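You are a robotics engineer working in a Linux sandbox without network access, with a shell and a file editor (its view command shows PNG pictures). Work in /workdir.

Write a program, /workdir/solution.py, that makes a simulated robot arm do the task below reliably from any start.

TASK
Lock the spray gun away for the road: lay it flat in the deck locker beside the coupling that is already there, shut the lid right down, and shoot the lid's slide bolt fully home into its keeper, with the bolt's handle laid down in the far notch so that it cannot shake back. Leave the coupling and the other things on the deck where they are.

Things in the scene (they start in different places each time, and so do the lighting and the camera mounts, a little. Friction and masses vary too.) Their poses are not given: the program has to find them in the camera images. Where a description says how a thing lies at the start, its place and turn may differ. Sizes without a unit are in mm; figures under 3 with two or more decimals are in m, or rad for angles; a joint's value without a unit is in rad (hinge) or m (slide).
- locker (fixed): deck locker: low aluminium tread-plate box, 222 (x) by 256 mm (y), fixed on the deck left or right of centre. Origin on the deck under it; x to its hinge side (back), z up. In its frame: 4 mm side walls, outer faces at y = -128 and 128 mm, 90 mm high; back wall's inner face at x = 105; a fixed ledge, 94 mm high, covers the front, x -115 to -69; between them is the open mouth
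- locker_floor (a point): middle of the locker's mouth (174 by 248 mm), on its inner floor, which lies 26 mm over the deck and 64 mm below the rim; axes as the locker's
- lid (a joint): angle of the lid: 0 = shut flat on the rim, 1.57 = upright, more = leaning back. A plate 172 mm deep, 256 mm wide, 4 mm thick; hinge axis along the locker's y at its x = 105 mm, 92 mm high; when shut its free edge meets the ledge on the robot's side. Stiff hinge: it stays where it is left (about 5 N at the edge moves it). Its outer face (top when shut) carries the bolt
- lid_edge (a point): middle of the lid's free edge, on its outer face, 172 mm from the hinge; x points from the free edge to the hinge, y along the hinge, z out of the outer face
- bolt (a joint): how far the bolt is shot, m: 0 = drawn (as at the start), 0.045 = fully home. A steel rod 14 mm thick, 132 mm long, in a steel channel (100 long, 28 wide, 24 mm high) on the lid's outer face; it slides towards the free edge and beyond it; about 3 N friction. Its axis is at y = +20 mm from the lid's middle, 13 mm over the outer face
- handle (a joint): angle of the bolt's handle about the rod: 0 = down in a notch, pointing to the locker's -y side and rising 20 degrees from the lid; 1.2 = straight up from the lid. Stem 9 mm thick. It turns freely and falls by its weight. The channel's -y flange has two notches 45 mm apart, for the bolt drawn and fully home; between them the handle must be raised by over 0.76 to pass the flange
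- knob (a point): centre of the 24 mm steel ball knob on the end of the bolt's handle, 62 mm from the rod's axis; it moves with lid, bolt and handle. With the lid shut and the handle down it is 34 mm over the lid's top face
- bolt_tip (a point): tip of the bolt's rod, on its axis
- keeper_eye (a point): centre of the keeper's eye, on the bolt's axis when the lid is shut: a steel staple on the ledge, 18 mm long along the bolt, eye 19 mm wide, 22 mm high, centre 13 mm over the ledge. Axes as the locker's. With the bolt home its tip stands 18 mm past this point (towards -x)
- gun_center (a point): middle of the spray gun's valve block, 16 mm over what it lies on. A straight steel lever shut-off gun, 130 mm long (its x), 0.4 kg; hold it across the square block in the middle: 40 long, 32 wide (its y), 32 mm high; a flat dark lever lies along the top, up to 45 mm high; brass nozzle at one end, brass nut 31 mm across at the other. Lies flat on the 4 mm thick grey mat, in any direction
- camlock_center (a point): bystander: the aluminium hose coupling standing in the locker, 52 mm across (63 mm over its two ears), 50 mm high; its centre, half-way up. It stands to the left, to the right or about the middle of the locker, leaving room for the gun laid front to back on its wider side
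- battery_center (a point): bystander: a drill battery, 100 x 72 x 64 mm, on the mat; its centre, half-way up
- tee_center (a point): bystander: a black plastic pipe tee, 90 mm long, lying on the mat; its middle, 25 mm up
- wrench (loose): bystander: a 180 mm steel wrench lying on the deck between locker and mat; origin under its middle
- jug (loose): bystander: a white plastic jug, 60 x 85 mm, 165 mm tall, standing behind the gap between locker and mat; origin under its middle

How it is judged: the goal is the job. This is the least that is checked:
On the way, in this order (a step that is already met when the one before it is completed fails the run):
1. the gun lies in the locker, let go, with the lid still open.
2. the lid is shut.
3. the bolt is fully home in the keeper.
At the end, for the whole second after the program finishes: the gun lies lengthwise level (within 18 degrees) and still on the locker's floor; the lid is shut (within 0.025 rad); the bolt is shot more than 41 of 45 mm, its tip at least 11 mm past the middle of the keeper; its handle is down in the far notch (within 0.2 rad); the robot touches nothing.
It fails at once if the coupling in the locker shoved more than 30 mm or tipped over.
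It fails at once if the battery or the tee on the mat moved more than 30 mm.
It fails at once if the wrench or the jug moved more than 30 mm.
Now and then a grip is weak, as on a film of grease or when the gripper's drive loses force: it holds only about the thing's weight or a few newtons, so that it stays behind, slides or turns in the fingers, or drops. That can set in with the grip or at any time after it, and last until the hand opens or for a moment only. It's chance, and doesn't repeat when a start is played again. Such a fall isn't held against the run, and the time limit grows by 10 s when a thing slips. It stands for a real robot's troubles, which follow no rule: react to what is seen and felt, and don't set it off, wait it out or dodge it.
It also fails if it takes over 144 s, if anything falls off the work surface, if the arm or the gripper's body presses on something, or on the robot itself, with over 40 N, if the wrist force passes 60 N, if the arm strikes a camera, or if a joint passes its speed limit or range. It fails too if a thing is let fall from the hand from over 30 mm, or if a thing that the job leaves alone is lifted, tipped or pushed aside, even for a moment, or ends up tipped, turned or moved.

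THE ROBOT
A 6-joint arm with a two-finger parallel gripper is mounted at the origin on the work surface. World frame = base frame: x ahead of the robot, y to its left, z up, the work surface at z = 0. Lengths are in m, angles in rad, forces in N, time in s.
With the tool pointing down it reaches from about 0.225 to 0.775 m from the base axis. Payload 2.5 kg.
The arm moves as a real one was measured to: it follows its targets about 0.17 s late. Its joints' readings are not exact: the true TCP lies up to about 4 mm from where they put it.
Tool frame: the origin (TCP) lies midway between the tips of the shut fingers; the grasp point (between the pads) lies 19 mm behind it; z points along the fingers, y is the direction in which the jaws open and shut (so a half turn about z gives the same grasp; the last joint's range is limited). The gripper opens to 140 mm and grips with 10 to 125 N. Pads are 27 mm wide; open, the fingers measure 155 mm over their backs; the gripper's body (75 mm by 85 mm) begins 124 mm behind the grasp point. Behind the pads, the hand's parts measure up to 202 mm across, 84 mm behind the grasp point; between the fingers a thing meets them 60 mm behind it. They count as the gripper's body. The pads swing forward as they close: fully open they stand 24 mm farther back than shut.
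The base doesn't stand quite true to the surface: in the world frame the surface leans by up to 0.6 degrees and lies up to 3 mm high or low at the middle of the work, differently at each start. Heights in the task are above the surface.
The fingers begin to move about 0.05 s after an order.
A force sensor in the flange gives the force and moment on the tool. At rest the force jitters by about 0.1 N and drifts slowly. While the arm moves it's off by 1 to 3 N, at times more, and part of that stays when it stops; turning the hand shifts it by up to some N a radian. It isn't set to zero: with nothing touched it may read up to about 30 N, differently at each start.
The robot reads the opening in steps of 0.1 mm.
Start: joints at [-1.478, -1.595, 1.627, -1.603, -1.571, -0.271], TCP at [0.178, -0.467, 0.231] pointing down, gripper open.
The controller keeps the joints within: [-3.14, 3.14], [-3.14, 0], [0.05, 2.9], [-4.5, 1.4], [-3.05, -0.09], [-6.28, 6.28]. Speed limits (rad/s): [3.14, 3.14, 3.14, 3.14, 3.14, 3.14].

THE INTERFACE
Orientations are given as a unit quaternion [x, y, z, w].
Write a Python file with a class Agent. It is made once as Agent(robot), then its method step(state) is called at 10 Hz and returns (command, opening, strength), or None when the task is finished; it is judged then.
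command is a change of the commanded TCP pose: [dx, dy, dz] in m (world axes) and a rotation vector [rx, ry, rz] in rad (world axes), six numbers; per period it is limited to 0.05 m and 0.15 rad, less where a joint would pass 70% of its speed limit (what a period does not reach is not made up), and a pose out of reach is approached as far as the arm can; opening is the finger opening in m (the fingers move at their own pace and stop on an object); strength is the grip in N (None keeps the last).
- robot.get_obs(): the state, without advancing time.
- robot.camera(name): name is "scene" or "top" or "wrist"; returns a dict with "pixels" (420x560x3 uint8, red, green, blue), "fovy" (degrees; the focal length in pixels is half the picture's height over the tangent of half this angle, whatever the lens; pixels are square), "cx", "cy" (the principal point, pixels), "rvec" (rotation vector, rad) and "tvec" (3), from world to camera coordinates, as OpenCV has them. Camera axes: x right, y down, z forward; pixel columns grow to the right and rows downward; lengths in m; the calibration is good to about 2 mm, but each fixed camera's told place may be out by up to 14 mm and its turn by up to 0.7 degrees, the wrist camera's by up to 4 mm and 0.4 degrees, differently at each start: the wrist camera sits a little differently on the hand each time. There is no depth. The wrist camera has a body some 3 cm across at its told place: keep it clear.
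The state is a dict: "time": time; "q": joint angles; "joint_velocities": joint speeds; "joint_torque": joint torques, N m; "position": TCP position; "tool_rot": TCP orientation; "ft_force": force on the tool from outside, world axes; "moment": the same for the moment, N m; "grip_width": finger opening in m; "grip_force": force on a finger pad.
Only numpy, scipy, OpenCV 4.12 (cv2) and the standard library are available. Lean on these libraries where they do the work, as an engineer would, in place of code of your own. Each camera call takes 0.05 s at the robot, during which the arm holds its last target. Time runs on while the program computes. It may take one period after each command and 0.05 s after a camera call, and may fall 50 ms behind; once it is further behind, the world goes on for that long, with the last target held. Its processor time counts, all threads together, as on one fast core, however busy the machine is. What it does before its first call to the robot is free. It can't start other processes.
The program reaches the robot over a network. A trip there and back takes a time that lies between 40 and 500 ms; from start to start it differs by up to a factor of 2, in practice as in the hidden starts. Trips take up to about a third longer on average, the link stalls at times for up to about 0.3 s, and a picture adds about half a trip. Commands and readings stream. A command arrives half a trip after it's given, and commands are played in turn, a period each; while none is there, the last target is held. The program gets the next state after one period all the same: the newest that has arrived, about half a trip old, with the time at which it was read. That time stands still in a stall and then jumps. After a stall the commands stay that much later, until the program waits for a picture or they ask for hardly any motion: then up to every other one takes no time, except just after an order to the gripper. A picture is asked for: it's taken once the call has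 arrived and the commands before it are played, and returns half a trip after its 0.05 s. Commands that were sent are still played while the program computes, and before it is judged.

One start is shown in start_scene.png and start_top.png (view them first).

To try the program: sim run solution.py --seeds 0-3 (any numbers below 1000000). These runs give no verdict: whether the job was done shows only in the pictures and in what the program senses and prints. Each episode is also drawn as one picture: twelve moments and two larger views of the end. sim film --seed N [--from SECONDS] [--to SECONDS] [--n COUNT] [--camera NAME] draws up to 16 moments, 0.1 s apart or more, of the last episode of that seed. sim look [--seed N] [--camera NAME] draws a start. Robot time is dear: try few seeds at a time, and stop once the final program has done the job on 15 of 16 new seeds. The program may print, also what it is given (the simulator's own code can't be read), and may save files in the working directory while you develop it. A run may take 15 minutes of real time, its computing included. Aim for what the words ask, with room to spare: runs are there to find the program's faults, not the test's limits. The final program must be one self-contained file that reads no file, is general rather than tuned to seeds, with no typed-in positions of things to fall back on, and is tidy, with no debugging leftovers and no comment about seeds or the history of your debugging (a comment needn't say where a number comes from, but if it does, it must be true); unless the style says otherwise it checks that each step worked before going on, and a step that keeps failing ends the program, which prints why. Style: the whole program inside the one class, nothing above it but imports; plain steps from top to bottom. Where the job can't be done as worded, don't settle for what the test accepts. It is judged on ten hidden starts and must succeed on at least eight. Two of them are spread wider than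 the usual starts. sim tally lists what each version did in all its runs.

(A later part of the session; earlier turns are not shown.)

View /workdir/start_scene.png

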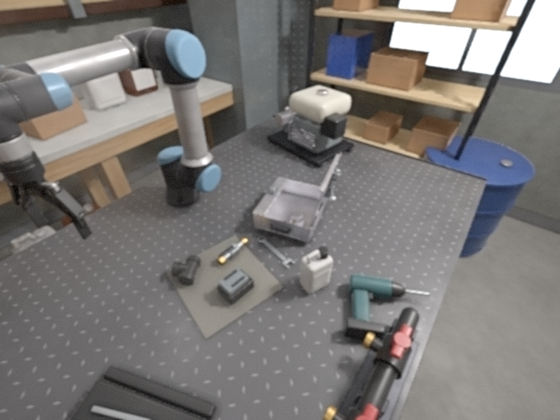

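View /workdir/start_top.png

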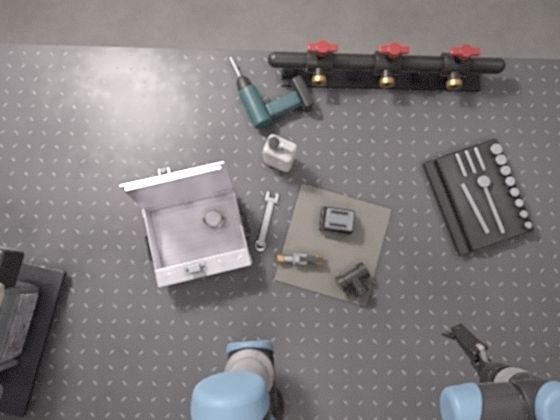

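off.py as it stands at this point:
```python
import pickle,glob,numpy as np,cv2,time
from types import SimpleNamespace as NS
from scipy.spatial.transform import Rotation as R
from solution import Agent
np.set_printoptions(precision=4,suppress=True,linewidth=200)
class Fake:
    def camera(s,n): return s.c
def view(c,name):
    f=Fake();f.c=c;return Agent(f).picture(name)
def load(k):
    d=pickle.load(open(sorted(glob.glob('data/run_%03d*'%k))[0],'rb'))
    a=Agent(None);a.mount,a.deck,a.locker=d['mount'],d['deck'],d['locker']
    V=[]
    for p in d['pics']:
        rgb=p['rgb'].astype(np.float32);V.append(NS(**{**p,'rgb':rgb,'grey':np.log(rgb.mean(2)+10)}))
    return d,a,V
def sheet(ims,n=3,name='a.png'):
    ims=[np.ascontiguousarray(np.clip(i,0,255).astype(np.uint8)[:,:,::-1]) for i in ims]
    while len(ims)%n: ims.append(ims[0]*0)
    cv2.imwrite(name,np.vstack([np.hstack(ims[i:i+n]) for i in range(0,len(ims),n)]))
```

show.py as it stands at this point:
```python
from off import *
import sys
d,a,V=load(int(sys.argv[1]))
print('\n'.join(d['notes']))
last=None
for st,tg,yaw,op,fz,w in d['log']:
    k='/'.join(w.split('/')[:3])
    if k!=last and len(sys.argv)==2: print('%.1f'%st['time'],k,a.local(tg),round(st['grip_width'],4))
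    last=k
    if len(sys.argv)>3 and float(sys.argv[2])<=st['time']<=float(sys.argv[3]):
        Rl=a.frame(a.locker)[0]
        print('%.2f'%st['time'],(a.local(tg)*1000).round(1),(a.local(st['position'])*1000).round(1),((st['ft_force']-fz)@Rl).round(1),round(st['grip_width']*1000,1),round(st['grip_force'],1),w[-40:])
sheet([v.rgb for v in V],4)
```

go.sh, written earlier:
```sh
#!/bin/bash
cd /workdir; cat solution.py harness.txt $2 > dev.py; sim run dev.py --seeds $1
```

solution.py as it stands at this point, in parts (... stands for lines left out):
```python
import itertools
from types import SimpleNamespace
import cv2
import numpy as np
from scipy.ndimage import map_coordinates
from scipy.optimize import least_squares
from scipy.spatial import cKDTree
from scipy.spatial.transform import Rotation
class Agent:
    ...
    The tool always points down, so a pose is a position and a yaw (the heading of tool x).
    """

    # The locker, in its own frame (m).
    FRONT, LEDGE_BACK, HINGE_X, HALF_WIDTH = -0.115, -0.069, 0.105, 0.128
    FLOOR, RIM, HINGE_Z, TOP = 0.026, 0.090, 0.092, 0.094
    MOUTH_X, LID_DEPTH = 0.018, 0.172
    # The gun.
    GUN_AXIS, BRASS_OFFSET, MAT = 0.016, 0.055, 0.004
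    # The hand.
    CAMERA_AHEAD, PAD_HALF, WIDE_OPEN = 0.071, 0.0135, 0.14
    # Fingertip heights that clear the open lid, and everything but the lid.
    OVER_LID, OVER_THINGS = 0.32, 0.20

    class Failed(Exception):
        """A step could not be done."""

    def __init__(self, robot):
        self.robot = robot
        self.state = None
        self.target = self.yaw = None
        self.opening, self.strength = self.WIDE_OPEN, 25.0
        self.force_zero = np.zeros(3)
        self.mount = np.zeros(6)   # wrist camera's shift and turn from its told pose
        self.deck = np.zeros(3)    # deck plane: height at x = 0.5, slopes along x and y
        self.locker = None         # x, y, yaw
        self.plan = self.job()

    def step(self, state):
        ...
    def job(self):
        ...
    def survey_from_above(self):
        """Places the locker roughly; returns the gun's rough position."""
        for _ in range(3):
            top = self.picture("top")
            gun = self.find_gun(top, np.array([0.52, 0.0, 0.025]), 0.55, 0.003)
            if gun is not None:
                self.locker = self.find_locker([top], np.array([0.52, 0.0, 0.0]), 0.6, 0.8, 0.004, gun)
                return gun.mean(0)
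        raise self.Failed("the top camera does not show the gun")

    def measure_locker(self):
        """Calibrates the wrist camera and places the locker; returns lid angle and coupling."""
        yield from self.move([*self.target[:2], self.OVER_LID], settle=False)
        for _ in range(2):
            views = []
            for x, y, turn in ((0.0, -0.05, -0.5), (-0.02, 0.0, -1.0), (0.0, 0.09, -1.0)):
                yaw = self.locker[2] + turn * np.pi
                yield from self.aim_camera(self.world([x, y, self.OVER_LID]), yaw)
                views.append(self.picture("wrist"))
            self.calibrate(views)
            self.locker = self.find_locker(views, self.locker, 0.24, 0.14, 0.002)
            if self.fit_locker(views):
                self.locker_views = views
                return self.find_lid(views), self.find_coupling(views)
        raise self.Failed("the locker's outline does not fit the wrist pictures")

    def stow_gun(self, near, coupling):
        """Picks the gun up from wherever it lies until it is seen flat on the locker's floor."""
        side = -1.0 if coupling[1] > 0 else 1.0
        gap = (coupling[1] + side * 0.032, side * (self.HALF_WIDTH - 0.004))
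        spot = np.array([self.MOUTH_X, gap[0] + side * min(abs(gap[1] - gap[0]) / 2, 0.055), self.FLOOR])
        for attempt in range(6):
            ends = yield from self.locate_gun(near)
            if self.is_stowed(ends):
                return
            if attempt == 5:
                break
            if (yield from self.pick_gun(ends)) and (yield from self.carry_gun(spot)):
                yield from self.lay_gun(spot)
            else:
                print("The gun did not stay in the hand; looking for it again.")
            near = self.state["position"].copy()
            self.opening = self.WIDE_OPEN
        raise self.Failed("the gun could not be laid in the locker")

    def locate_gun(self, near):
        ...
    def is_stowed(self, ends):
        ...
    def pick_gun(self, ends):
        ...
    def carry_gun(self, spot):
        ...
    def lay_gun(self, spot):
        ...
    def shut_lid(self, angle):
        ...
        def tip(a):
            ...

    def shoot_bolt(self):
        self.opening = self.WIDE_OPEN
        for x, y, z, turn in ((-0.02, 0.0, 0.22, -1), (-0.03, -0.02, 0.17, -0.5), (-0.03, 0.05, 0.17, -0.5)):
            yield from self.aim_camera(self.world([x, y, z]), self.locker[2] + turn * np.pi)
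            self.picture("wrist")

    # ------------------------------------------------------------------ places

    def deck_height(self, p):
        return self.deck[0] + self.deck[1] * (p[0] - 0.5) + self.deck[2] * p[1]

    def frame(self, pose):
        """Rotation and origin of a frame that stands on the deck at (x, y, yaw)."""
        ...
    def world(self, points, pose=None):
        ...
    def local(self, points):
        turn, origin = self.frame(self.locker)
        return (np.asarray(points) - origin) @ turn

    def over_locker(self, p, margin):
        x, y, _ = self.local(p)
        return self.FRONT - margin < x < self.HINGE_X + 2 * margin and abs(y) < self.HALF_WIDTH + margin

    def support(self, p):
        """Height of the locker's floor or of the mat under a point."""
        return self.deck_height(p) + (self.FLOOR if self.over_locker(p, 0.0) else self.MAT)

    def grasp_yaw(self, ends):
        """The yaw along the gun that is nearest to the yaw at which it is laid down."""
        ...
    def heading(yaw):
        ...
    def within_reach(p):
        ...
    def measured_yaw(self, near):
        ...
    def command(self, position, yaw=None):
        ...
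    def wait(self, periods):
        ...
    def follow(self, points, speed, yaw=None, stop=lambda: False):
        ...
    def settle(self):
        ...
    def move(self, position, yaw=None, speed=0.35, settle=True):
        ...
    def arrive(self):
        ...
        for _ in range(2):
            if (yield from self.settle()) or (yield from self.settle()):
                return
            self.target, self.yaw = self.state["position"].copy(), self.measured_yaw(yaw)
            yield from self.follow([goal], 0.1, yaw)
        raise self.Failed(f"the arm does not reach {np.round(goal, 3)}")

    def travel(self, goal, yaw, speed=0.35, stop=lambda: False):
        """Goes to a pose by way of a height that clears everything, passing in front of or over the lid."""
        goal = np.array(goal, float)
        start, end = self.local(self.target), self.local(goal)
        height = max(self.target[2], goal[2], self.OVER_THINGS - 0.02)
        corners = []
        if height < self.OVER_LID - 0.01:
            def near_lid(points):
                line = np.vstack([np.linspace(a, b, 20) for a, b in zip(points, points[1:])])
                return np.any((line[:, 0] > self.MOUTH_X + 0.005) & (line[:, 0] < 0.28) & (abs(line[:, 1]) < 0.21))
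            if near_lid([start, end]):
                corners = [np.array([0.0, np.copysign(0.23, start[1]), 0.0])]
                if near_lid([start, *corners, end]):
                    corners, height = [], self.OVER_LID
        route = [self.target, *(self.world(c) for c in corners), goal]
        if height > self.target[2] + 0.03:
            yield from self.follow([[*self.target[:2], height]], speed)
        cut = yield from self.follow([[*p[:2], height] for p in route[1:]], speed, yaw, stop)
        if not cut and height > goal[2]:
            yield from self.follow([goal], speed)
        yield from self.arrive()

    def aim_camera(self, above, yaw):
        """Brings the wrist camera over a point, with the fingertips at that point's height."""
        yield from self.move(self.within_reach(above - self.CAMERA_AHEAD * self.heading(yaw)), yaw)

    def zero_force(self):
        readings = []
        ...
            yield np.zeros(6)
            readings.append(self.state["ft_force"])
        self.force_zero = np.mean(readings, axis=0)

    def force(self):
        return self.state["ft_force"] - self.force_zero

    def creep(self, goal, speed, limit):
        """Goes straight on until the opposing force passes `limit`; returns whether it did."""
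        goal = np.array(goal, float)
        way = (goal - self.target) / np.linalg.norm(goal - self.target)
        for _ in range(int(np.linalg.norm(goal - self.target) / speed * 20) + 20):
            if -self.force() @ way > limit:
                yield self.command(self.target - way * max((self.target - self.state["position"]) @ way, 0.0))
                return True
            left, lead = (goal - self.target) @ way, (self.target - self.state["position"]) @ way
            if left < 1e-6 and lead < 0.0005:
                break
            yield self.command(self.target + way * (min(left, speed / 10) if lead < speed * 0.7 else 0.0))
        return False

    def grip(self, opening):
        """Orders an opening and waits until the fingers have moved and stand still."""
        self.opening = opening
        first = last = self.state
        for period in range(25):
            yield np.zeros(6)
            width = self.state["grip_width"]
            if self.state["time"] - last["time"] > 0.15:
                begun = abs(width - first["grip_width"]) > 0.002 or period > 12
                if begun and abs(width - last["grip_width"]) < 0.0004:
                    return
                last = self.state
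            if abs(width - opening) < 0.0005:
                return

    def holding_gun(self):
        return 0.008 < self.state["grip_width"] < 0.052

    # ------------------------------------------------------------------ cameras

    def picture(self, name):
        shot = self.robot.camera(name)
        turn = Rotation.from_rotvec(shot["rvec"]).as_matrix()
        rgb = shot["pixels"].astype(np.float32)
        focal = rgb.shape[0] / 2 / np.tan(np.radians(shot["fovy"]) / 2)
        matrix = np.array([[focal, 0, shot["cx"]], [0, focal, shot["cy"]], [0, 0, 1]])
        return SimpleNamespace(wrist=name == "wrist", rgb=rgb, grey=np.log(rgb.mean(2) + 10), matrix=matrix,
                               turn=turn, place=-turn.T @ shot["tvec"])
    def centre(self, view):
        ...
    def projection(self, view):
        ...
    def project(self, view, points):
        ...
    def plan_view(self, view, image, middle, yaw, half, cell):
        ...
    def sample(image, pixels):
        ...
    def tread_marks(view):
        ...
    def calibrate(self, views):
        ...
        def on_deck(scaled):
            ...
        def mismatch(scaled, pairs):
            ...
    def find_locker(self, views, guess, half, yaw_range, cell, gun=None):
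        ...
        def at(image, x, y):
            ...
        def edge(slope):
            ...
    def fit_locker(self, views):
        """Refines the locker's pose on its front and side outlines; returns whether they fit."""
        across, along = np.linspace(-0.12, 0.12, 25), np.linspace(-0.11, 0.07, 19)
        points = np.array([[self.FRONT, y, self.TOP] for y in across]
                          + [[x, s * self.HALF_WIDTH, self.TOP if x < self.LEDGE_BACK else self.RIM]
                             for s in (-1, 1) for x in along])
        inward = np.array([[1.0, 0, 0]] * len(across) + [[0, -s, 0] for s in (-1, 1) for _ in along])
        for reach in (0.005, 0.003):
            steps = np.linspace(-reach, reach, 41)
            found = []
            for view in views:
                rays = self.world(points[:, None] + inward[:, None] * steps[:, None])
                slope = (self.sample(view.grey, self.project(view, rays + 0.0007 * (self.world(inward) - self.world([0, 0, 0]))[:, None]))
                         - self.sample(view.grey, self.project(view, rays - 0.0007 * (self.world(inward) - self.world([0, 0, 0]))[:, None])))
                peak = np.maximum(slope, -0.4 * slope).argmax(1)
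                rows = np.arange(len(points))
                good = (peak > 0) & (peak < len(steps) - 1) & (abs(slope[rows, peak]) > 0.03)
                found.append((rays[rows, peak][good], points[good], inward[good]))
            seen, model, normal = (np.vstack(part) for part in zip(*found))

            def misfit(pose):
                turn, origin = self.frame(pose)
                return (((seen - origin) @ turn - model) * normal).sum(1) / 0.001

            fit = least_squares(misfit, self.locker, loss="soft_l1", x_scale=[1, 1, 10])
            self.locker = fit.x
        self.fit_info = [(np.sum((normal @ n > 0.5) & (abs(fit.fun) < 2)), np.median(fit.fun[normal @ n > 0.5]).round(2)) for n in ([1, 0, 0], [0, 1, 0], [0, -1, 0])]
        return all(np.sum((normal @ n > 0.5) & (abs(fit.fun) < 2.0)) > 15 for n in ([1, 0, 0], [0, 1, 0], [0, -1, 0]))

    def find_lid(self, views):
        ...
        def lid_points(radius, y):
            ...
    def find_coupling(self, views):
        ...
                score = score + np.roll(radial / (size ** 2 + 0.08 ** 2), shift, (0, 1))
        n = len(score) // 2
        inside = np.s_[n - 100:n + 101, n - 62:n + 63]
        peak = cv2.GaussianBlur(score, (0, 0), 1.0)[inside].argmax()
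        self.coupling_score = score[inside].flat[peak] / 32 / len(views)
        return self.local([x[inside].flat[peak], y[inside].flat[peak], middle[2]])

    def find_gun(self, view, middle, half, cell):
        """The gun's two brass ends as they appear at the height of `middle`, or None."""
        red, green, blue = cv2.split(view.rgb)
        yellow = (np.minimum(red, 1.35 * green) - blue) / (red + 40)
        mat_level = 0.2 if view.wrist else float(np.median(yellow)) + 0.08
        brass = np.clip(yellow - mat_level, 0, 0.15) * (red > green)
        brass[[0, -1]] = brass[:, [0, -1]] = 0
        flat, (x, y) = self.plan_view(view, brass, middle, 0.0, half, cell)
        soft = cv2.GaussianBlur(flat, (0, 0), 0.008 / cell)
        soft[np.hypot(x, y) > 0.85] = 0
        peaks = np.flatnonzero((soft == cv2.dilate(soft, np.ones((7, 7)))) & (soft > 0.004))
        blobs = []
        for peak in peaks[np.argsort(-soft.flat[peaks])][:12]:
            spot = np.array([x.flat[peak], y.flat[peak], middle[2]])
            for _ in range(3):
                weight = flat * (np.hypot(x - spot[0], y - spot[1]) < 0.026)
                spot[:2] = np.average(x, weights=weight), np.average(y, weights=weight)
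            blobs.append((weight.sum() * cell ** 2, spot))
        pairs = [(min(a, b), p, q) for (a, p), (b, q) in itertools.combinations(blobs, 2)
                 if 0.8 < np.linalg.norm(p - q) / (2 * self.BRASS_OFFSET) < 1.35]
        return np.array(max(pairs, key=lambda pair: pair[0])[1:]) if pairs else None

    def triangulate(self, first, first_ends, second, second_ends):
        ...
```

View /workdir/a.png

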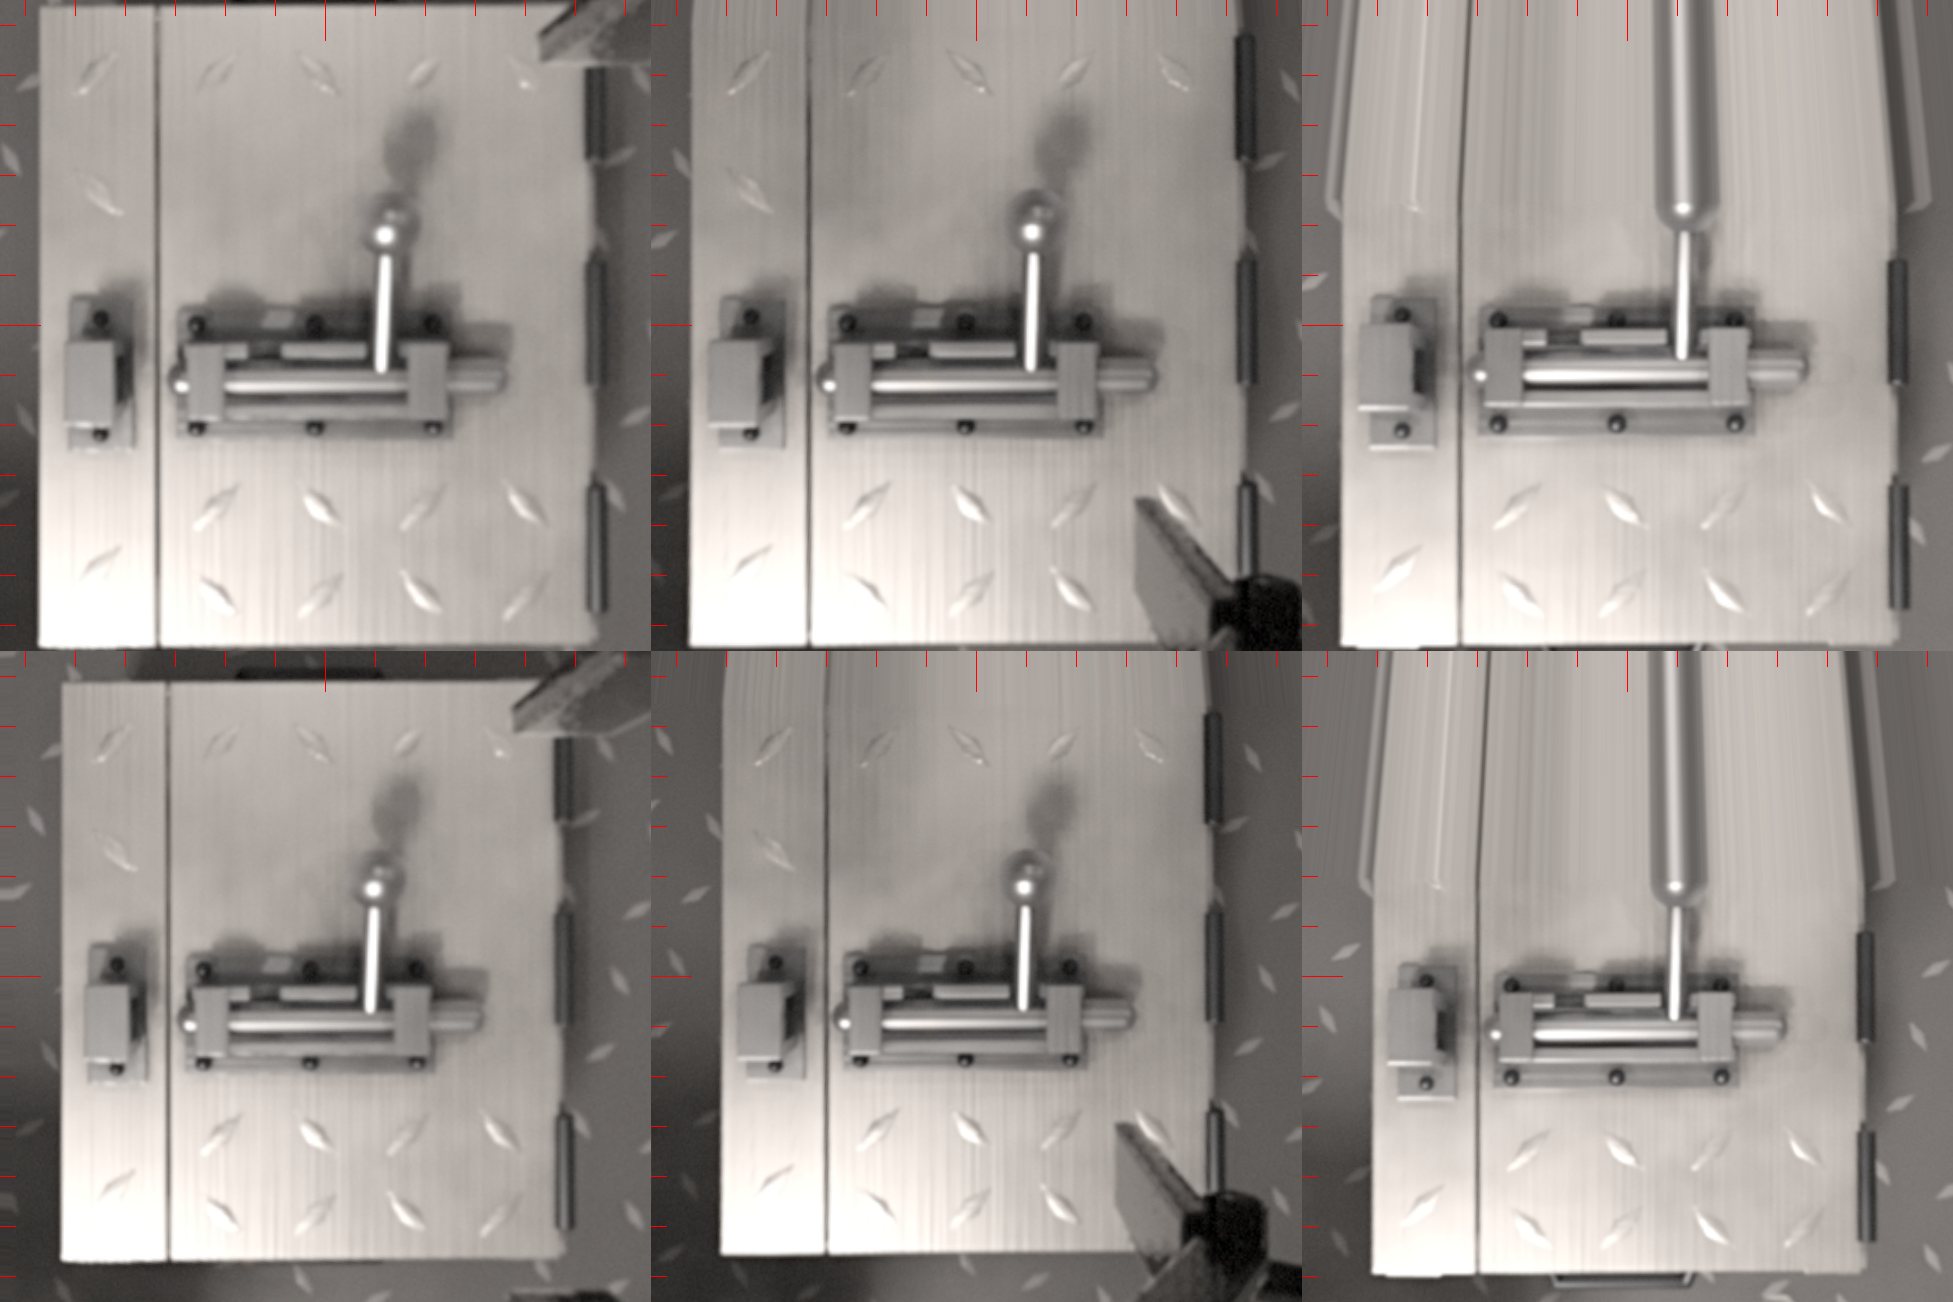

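```bash
cd /workdir; python3 - <<'E'
s=open('solution.py').read()
def between(a,b,new):
    global s
    i=s.index(a);j=s.index(b,i);s=s[:i]+new+s[j:]
def rep(a,b):
    global s
    assert a in s,a
    s=s.replace(a,b)
between("    # The gun.","    # The hand.",'''    # The bolt: its axis, the knob's x when it is drawn, its stroke, and the handle's length and rest angle.
    BOLT_Y, BOLT_Z, KNOB_X, STROKE, HANDLE, HANDLE_REST = 0.020, 0.107, 0.020, 0.045, 0.062, np.radians(20)
    # The gun: height of its axis, distance between the middles of its brass ends; the mat's thickness.
    GUN_AXIS, BRASS_SPAN, MAT = 0.016, 0.115, 0.004
''')
rep("OVER_LID, OVER_THINGS = 0.32, 0.20","OVER_LID, OVER_THINGS = 0.31, 0.19")
rep('returns the gun\'s rough position.','returns the gun\'s ends, also roughly.')
rep("                return gun.mean(0)\n","                return gun\n")
rep("                self.locker_views = views\n","")
between("    def stow_gun(","    # ------------------------------------------------------------------ places",'''    def stow_gun(self, ends, coupling):
        """Picks the gun up from wherever it lies until it is seen flat on the locker's floor."""
        side = -1.0 if coupling[1] > 0 else 1.0
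        ear, wall = coupling[1] + side * 0.032, side * (self.HALF_WIDTH - 0.004)
        spot = np.array([self.MOUTH_X, ear + side * min(abs(wall - ear) / 2, 0.055), self.FLOOR])
        ends = yield from self.locate_gun(ends.mean(0), self.grasp_yaw(ends))
        first_place = ends.mean(0)
        for _ in range(7):
            clear = np.linalg.norm(ends.mean(0) - first_place) < 0.02
            if (yield from self.pick_gun(ends, clear)) and (yield from self.carry_gun(spot)):
                yield from self.lay_gun(spot)
            else:
                print("The gun did not stay in the hand; looking for it again.")
            ends = yield from self.locate_gun(self.last_held, self.yaw)
            if self.is_stowed(ends):
                return
        raise self.Failed("the gun could not be laid in the locker")

    def locate_gun(self, near, yaw):
        """Returns the gun's two brass ends: from one picture if it plainly lies flat, else from two."""
        self.opening = self.WIDE_OPEN
        for _ in range(3):
            first = yield from self.look_down(near, yaw)
            rough = self.find_gun(first, np.array([*near[:2], self.support(near) + self.GUN_AXIS]), 0.26, 0.0015)
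            if rough is not None:
                middle, yaw = rough.mean(0), self.grasp_yaw(rough)
                flat = abs(np.linalg.norm(rough[1] - rough[0]) / self.BRASS_SPAN - 1) < 0.035
                square = abs(np.sin(yaw - self.yaw)) < 0.3 and np.linalg.norm((middle - self.target)[:2]) < 0.05
                if flat and square and not self.over_locker(middle, 0.06):
                    return rough
                stands = [middle - back * self.heading(yaw) for back in (0.0, 0.09)]
                stand = max(stands, key=lambda p: np.linalg.norm(
                    (p + self.CAMERA_AHEAD * self.heading(yaw) - self.centre(first))[:2]))
                second = yield from self.look_down(stand, yaw)
                fine = self.find_gun(second, middle, 0.16, 0.0015)
                if fine is not None:
                    return self.triangulate(first, rough, second, fine)
            yield from self.travel([0.25, np.copysign(0.42, near[1]), self.OVER_LID], self.yaw)
            rough = self.find_gun(self.picture("top"), np.array([0.52, 0.0, 0.025]), 0.55, 0.003)
            if rough is not None:
                near, yaw = rough.mean(0), self.grasp_yaw(rough)
        raise self.Failed("the gun is not to be seen")

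    def look_down(self, point, yaw):
        height = self.OVER_LID if self.near_lid(self.local(point)) or self.over_locker(point, 0.03) else self.OVER_THINGS
        yield from self.travel(self.within_reach([*point[:2], height]), yaw)
        yield from self.grip(self.WIDE_OPEN)
        return self.picture("wrist")

    def is_stowed(self, ends):
        heights = self.local(ends)[:, 2] - self.FLOOR - self.GUN_AXIS
        return all(self.over_locker(end, -0.004) for end in ends) and heights.max() < 0.024 and np.ptp(heights) < 0.022

    def pick_gun(self, ends, clear):
        """Grips the valve block and lifts; feels its way down unless the place is known to be clear."""
        middle = ends.mean(0)
        base = self.support(middle)
        if middle[2] > base + self.GUN_AXIS + 0.012:
            base = middle[2] - self.GUN_AXIS
        grasp = np.array([*middle[:2], base + self.GRIP_HEIGHT])
        self.opening, self.strength = 0.056, 40.0
        self.last_held = grasp
        yield from self.move([*grasp[:2], self.target[2]], self.grasp_yaw(ends), settle=False)
        if clear:
            yield from self.move(grasp + [0, 0, 0.03], speed=0.25, settle=False)
            yield from self.move(grasp, speed=0.07)
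        else:
            yield from self.move(grasp + [0, 0, 0.055], speed=0.2)
            yield from self.zero_force()
            yield from self.creep(grasp, 0.002, 5.0)
        yield from self.grip(0.0)
        self.gun_width = self.state["grip_width"]
        if not self.holding_gun():
            yield from self.grip(0.056)
        held = self.opening == 0.0
        yield from self.move([*grasp[:2], max(self.OVER_THINGS, base + 0.1)], speed=0.2, settle=False)
        return held and self.holding_gun()

    def carry_gun(self, spot):
        above = self.world([*spot[:2], self.OVER_THINGS])
        yield from self.travel(above, self.locker[2] - np.pi, lambda: not self.holding_gun())
        return self.holding_gun()

    def lay_gun(self, spot):
        """Lowers the gun until the floor takes its weight, lets go and rises."""
        down = self.world(spot + [0, 0, self.GRIP_HEIGHT])
        yield from self.move(down + [0, 0, 0.04], speed=0.2)
        # With a light grip, a gun that has slid or turned gives way in the fingers when it meets the floor.
        self.strength = 14.0
        yield from self.zero_force()
        if abs(self.state["grip_width"] - self.gun_width) < 0.003:
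            yield from self.creep(down + [0, 0, 0.004], 0.02, 25.0)
        if self.holding_gun():
            yield from self.creep(down - [0, 0, 0.005], 0.0015, 3.0)
        yield from self.grip(min(self.gun_width + 0.02, 0.06))
        yield from self.move([*down[:2], self.OVER_LID], settle=False)

    def shut_lid(self, angle):
        """Draws the open lid over with the shut fingertips, then presses it onto the rim."""
        edge_x = self.HINGE_X - self.LID_DEPTH * np.cos(angle)
        edge_z = self.HINGE_Z + self.LID_DEPTH * np.sin(angle)
        behind = self.world([max(edge_x, self.HINGE_X) + self.PAD_HALF + 0.018, self.push_y(), edge_z - 0.027])
        self.opening, self.strength = 0.0, 60.0
        yield from self.move(behind + [0, 0, 0.05], self.locker[2] - np.pi)
        yield from self.move(behind, speed=0.1)
        yield from self.zero_force()
        arc = [self.push_point(a) for a in np.linspace(max(angle, np.pi / 2), 0.05, 40)]
        if (yield from self.follow(arc, 0.06, stop=lambda: np.linalg.norm(self.force()) > 25)):
            yield from self.move(self.state["position"] + [0, 0, 0.02], settle=False)
            raise self.Failed("something blocks the lid")
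        yield from self.press_lid()

    def press_lid(self):
        """From just above the lid, presses until the rim is felt, and notes its true height."""
        shut = self.push_point(0.0)
        yield from self.settle()
        felt = yield from self.creep(shut - [0, 0, 0.009], 0.001, 9.0)
        offset = self.state["position"][2] - shut[2]
        yield from self.move(self.target + [0, 0, 0.07], speed=0.2, settle=False)
        if not felt or offset > 0.006:
            raise self.Failed("the lid does not come down on the rim")
        self.height_error = offset

    def shoot_bolt(self):
        """Works the handle from wherever it is seen until it is seen down in the far notch."""
        blocked = False
        for attempt in range(6):
            self.opening = self.WIDE_OPEN
            yield from self.aim_camera(self.world([0.0, -0.015, 0.205]), self.locker[2] - np.pi / 2)
            shot, raised = self.find_handle(self.picture("wrist"))
            if shot > self.STROKE - 0.003 and raised < 0.2:
                return
            if attempt:
                print("The handle is not down in the far notch; trying again.")
            if blocked:
                self.opening, self.strength = 0.0, 60.0
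                yield from self.move(self.push_point(0.0) + [0, 0, 0.09], self.locker[2] - np.pi)
                yield from self.move(self.push_point(0.07), speed=0.05)
                yield from self.zero_force()
                yield from self.press_lid()
            blocked = yield from self.work_handle(shot, raised)
        raise self.Failed("the bolt could not be shot home with its handle down")

    def work_handle(self, shot, raised):
        """Grips the knob, raises it, slides it home and lays it down; returns whether the bolt was blocked."""
        def hold(s, a, inward=0.0):
            return self.knob(s, a, self.HANDLE - inward) + [0, 0, self.height_error - 0.014]

        def lost():
            return abs(self.state["grip_width"] - 0.024) > 0.004

        lift, blocked = 1.0, False
        self.opening, self.strength = 0.044, 15.0
        yield from self.move([*hold(shot, raised)[:2], self.target[2]], self.locker[2] - np.pi / 2, settle=False)
        yield from self.move(hold(shot, raised), speed=0.1)
        yield from self.zero_force()
        yield from self.grip(0.0)
        # The raised knob is held a little towards the rod, so that it presses the lid down rather than up.
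        yield from self.follow([hold(shot, a, 0.0006 * a) for a in np.linspace(raised, lift, 15)], 0.035, stop=lost)
        yield from self.settle()
        if not lost():
            yield from self.creep(hold(self.STROKE + 0.003, lift, 0.0006), 0.004, 12.0, stop=lost)
            short = (self.local(self.target) - self.local(hold(self.STROKE, lift)))[0]
            blocked = short > 0.003 and not lost()
            if abs(short) <= 0.0035 and not lost():
                down = [hold(self.STROKE - short, a, 0.0006 * a) for a in np.linspace(lift, 0.03, 15)]
                yield from self.follow(down, 0.035, stop=lost)
                yield from self.settle()
        yield from self.grip(0.044)
        yield from self.move([*self.target[:2], self.world([0.0, 0.0, 0.205])[2]], speed=0.2, settle=False)
        return blocked

''')
rep("    CAMERA_AHEAD, PAD_HALF, WIDE_OPEN = 0.071, 0.0135, 0.14\n","    CAMERA_AHEAD, PAD_HALF, WIDE_OPEN = 0.071, 0.0135, 0.14\n    GRIP_HEIGHT = 0.011   # of the fingertips over what the gun lies on\n")
rep("        self.plan = self.job()","        self.height_error = 0.0    # felt minus seen height of the shut lid\n        self.gun_width = self.last_held = None\n        self.plan = self.job()")
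rep("    def support(self, p):",'''    def near_lid(self, local):
        """Whether the hand, at any of these points of the locker's frame, could meet the open lid."""
        x, y = local[..., 0], local[..., 1]
        return np.any((x > self.MOUTH_X + 0.005) & (x < 0.28) & (abs(y) < 0.21))

    def push_y(self):
        """Where along the lid to push it: beside the bolt, on the side nearer to the robot."""
        return min((-0.08, 0.08), key=lambda y: np.linalg.norm(self.world([self.HINGE_X, y, 0.0])))

    def push_point(self, angle):
        """The TCP that puts the fingertips' near corner on the lid's outer face at this lid angle."""
        radius, face, c, s = 0.145, self.TOP - self.HINGE_Z, np.cos(angle), np.sin(angle)
        return self.world([self.HINGE_X - radius * c + face * s + self.PAD_HALF, self.push_y(),
                           self.HINGE_Z + radius * s + face * c])

    def knob(self, shot, raised, radius=HANDLE):
        """The point of the handle at `radius` from the rod, with the lid shut."""
        angle = self.HANDLE_REST + raised
        return self.world(np.stack(np.broadcast_arrays(
            self.KNOB_X - shot, self.BOLT_Y - radius * np.cos(angle), self.BOLT_Z + radius * np.sin(angle)), -1))

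    def support(self, p):''')
between("    def travel(","    def aim_camera(",'''    def travel(self, goal, yaw, stop=lambda: False):
        """Goes to a pose at a height that clears the things on the deck, passing beside or over the lid."""
        goal = np.array(goal, float)
        start, end = self.local(self.target), self.local(goal)
        height, corners = max(self.target[2], goal[2]), []
        if height < self.OVER_LID - 0.01 and self.near_lid(np.linspace(start, end, 40)):
            corner = np.array([0.0, np.copysign(0.23, start[1]), 0.0])
            if self.near_lid(np.linspace([start, end], [corner, corner], 40)):
                height = self.OVER_LID
            else:
                corners = [self.world(corner)]
        if height > self.target[2] + 0.03:
            yield from self.move([*self.target[:2], height], settle=False)
        cut = yield from self.follow([[*p[:2], height] for p in (*corners, goal)], 0.35, yaw, stop)
        if not cut and height > goal[2]:
            yield from self.move(goal, settle=False)
        yield from self.arrive()

''')
between("    def creep(","    def grip(",'''    def creep(self, goal, lead, limit, stop=lambda: False):
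        """Goes straight on until the opposing force passes `limit`; returns whether it did.

        The command never runs more than `lead` ahead of the reported position, which bounds the force
        of a contact however late the news of it comes.
        """
        goal = np.array(goal, float)
        length = np.linalg.norm(goal - self.target)
        way = (goal - self.target) / length
        droop = (self.target - self.state["position"]) @ way
        for _ in range(int(length / lead * 15) + 15):
            left, ahead = (goal - self.target) @ way, (self.target - self.state["position"]) @ way - droop
            if -self.force() @ way > limit:
                yield self.command(self.target - way * max(ahead, 0.0))
                return True
            if stop() or (left < 1e-6 and ahead < 0.0004):
                break
            yield self.command(self.target + way * max(min(left, lead / 4, lead - ahead), 0.0))
        return False

''')
between("    def grip(","    # ------------------------------------------------------------------ cameras",'''    def grip(self, opening):
        """Orders an opening and waits until the fingers have reached it or stand still on something."""
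        self.opening = opening
        first = last = self.state
        for period in range(25):
            width = self.state["grip_width"]
            if abs(width - opening) < 0.0005:
                return
            if self.state["time"] - last["time"] > 0.15:
                begun = abs(width - first["grip_width"]) > 0.002 or period > 12
                if begun and abs(width - last["grip_width"]) < 0.0004:
                    return
                last = self.state
            yield np.zeros(6)

    def holding_gun(self):
        """Whether the gun is between the fingers; keeps track of where it last was."""
        held = 0.008 < self.state["grip_width"] < 0.052
        if held:
            self.last_held = self.state["position"].copy()
        return held

''')
rep("/ (2 * self.BRASS_OFFSET) < 1.35]","/ self.BRASS_SPAN < 1.35]")
rep("if 0.8 < np.linalg.norm(p - q)","if 0.75 < np.linalg.norm(p - q)")
between("        for reach in (0.005, 0.003):","            seen, model, normal",'''        for reach in (0.005, 0.003):
            steps = np.linspace(-reach, reach, 41)
            scans = points[:, None] + inward[:, None] * steps[:, None]
            rows, found = np.arange(len(points)), []
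            for view in views:
                inner, outer = (self.sample(view.rgb.mean(2), self.project(view, self.world(scans + d * inward[:, None])))
                                for d in (0.0007, -0.0007))
                slope = np.maximum(inner - outer, 0.4 * (outer - inner))
                peak = slope.argmax(1)
                good = (peak > 0) & (peak < len(steps) - 1) & (slope[rows, peak] > 3)
                found.append((self.world(scans[rows, peak])[good], points[good], inward[good]))
''')
rep("    def find_gun(",'''    def find_handle(self, view):
        """How far the bolt is shot and the handle raised, from the outlines of knob and stem."""
        shot, raised = (grid.ravel() for grid in np.meshgrid(np.arange(-0.003, 0.0481, 0.0005), np.arange(-0.04, 1.25, 0.02)))
        possible = (raised > 0.66) | (shot < 0.004) | (shot > self.STROKE - 0.004)
        shot, raised = shot[possible], raised[possible]
        gx, gy = cv2.Sobel(view.grey, -1, 1, 0) / 8, cv2.Sobel(view.grey, -1, 0, 1) / 8

        def agreement(pixels, normals):
            x, y = self.sample(gx, pixels), self.sample(gy, pixels)
            across = x * normals[..., 0] + y * normals[..., 1]
            return ((2 * across ** 2 - x ** 2 - y ** 2) / (x ** 2 + y ** 2 + 0.025 ** 2)).mean(-1)

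        balls = self.knob(shot, raised)
        scale = view.matrix[0, 0] / ((balls - self.centre(view)) @ view.turn[2])[:, None, None]
        around = np.linspace(0, 2 * np.pi, 40, endpoint=False)
        ring = np.c_[np.cos(around), np.sin(around)]
        score = agreement(self.project(view, balls)[:, None] + 0.012 * scale * ring, ring)
        stem = self.project(view, self.knob(shot[:, None], raised[:, None], np.linspace(0.016, 0.046, 10)))
        sideways = self.project(view, self.knob(0.001, 0.0)) - self.project(view, self.knob(0.0, 0.0))
        sideways /= np.linalg.norm(sideways)
        for offset in (-0.0045, 0.0045):
            score += 0.15 * agreement(stem + offset * scale * sideways, sideways)
        self.handle_map = shot, raised, score
        return shot[score.argmax()], max(raised[score.argmax()], 0.0)

    def find_gun(''')
open('solution.py','w').write(s)
E
cat > t4.py <<'E'
from off import *
d,a,V=load(0)
print(a.locker);a.fit_locker(V[1:4]);print(a.locker,a.fit_info)
for v in V[-3:-1]:
    t=time.time();print(a.find_handle(v),time.time()-t);s,r,sc=a.handle_map;b=sc.argmax();m=(abs(s-s[b])>.006)|(abs(r-r[b])>.3);print(sc[b],sc[m].max(),s[m][sc[m].argmax()],r[m][sc[m].argmax()])
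E
python3 t4.py
```

```text
[ 0.4368  0.2883 -0.2641]
[ 0.4371  0.2883 -0.2657] [(np.int64(75), np.float64(0.09)), (np.int64(57), np.float64(-0.58)), (np.int64(51), np.float64(-0.51))]
(np.float64(0.0), 0.0) 0.037087440490722656
0.6272828962630914 0.5999848206680525 -0.002 0.9199999999999999
(np.float64(-0.001), 0.0) 0.033685922622680664
0.5646159822368453 0.44713687483408754 -0.003 0.9
```

```bash
cd /workdir; python3 - <<'E'
s=open('solution.py').read()
i=s.index("        balls = self.knob(shot, raised)");j=s.index("        self.handle_map")
s=s[:i]+'''        balls = self.knob(shot, raised)
        centres = self.project(view, balls)[:, None]
        scale = view.matrix[0, 0] / ((balls - self.centre(view)) @ view.turn[2])[:, None, None]
        around = np.linspace(0, 2 * np.pi, 40, endpoint=False)
        ring = np.c_[np.cos(around), np.sin(around)]
        score = agreement(centres + 0.012 * scale * ring, ring)
        # The stem shows on the rod's side of the knob, and must not go on beyond it.
        axes = self.project(view, self.world([[0, 0, self.TOP], [0.01, 0, self.TOP], [0, -0.01, self.TOP]]))
        sideways, outwards = ((axis - axes[0]) / np.linalg.norm(axis - axes[0]) for axis in axes[1:])
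        stem = self.project(view, self.knob(shot[:, None], raised[:, None], np.linspace(0.016, 0.046, 10)))
        beyond = centres + scale * np.linspace(0.015, 0.03, 8)[:, None] * outwards
        for offset in (-0.004, 0.004):
            shift = offset * scale * sideways
            score += 0.15 * agreement(stem + shift, sideways) - 0.15 * np.maximum(agreement(beyond + shift, sideways), 0)
'''+s[j:]
open('solution.py','w').write(s)
E
python3 t4.py; ./go.sh 1; python3 show.py 1
```

View /workdir/a.png

```text
[ 0.4368  0.2883 -0.2641]
[ 0.4371  0.2883 -0.2657] [(np.int64(75), np.float64(0.09)), (np.int64(57), np.float64(-0.58)), (np.int64(51), np.float64(-0.51))]
(np.float64(0.0), 0.0) 0.032805442810058594
0.6367962176780491 0.548566888427752 -0.002 0.9199999999999999
(np.float64(-0.001), 0.0) 0.029317378997802734
0.5777242667524367 0.32191749811400006 -0.003 0.9
seed 1: ran (64.89 s, 0.48 s of it while the program computed)
  peaks (forces smoothed over 0.04 s; joint_speed as a share of its limit): {'wrist_N': 27.16, 'joint_speed': 0.38}
  printed:
    Done: gun stowed, lid shut, bolt home, handle down.
    saved 001_900
seed 1 drawn, picture: /workdir/pics/film_5_1.png
1 run
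0.0 find_gun [[0.4674 0.2124 0.025 ] [0.3585 0.2487 0.025 ]] 
0.0 find_locker [ 0.5208 -0.1358  0.244 ] 
0.0 survey_from_above [[0.4674 0.2124 0.025 ] [0.3585 0.2487 0.025 ]] 
8.5 calibrate 26 (array([ 0.0017, -0.0025,  0.0001,  0.0025,  0.0019, -0.0063]), array([ 0.0012, -0.0034,  0.0061]))
8.5 find_locker [ 0.527  -0.1507  0.266 ] 
8.5 fit_locker True (array([ 0.5276, -0.1497,  0.2582]), [(np.int64(75), np.float64(0.02)), (np.int64(52), np.float64(-0.3)), (np.int64(56), np.float64(-0.17))])
8.5 find_lid 1.5649999999999922 
8.5 find_coupling [0.024  0.072  0.0755] 0.7175127745942559
12.1 find_gun [[0.4766 0.2015 0.0229] [0.3688 0.2447 0.0229]] 
26.4 find_gun [[ 0.6065 -0.1427  0.042 ] [ 0.4952 -0.179   0.042 ]] 
28.1 find_gun [[ 0.6046 -0.1437  0.042 ] [ 0.4953 -0.1817  0.042 ]] 
28.1 triangulate [[ 0.6039 -0.1442  0.0526] [ 0.4955 -0.1804  0.0451]] (array([[ 0.075 , -0.0137,  0.0527],       [-0.039 , -0.0211,  0.045 ]]), np.float64(0.026027742172804253))
28.1 is_stowed True 
43.5 find_handle (np.float64(0.0), 0.0) 
63.0 find_handle (np.float64(0.046), 0.0) 
0.0 measure_locker/move/follow [-0.4196 -0.2161  0.2405] 0.14
1.0 measure_locker/aim_camera/move [-0.4148 -0.2126  0.3106] 0.14
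8.5 stow_gun/locate_gun/look_down [0.0672 0.1117 0.3092] 0.14
12.1 stow_gun/pick_gun/move [-0.0066  0.3885  0.1872] 0.14
14.9 stow_gun/pick_gun/grip [-0.0063  0.3874  0.015 ] 0.056
15.7 stow_gun/pick_gun/move [-0.0063  0.3874  0.0198] 0.03
16.9 stow_gun/carry_gun/travel [-0.0062  0.3829  0.1872] 0.03
19.3 stow_gun/lay_gun/move [ 0.018  -0.015   0.1853] 0.03
20.9 stow_gun/lay_gun/zero_force [ 0.0179 -0.0147  0.077 ] 0.03
21.2 stow_gun/lay_gun/creep [ 0.0179 -0.0148  0.072 ] 0.03
23.7 stow_gun/lay_gun/grip [ 0.018  -0.015   0.0398] 0.03
24.3 stow_gun/lay_gun/move [ 0.018  -0.0149  0.0454] 0.0501
25.6 stow_gun/locate_gun/look_down [ 0.0173 -0.0129  0.3099] 0.0501
28.1 shut_lid/move/follow [0.1119 0.0005 0.3075] 0.14
29.1 shut_lid/move/arrive [0.1364 0.0803 0.287 ] 0.0947
29.8 shut_lid/move/follow [0.1364 0.0803 0.2828] 0.0
30.5 shut_lid/move/arrive [0.1365 0.08   0.237 ] 0.0
31.1 shut_lid/zero_force [0.1365 0.08   0.237 ] 0.0
31.4 shut_lid/follow [0.1353 0.08   0.237 ] 0.0
35.8 shut_lid/press_lid/settle [-0.0262  0.08    0.1012] -0.0
36.3 shut_lid/press_lid/creep [-0.0262  0.08    0.101 ] -0.0
40.3 shut_lid/press_lid/move [-0.0264  0.08    0.0988] 0.0
40.9 shoot_bolt/aim_camera/move [-0.0262  0.0802  0.1635] 0.0
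43.5 shoot_bolt/work_handle/move [0.0022 0.0456 0.2046] 0.14
46.4 shoot_bolt/work_handle/zero_force [ 0.02   -0.0384  0.1139] 0.044
46.6 shoot_bolt/work_handle/grip [ 0.02   -0.0384  0.1139] 0.044
47.4 shoot_bolt/work_handle/follow [ 0.02   -0.0377  0.1155] 0.0222
49.4 shoot_bolt/work_handle/settle [0.02   0.0064 0.1526] 0.0222
49.9 shoot_bolt/work_handle/creep [0.019  0.0064 0.1526] 0.0222
58.1 shoot_bolt/work_handle/follow [-0.0258  0.0048  0.1522] 0.0222
60.0 shoot_bolt/work_handle/settle [-0.0258 -0.0377  0.1156] 0.0222
60.6 shoot_bolt/work_handle/grip [-0.0258 -0.0377  0.1156] 0.0222
61.1 shoot_bolt/work_handle/move [-0.0259 -0.0376  0.1216] 0.0439
61.8 shoot_bolt/aim_camera/move [-0.0231 -0.0267  0.2051] 0.044
63.0  [0.     0.056  0.2045] 0.14
```

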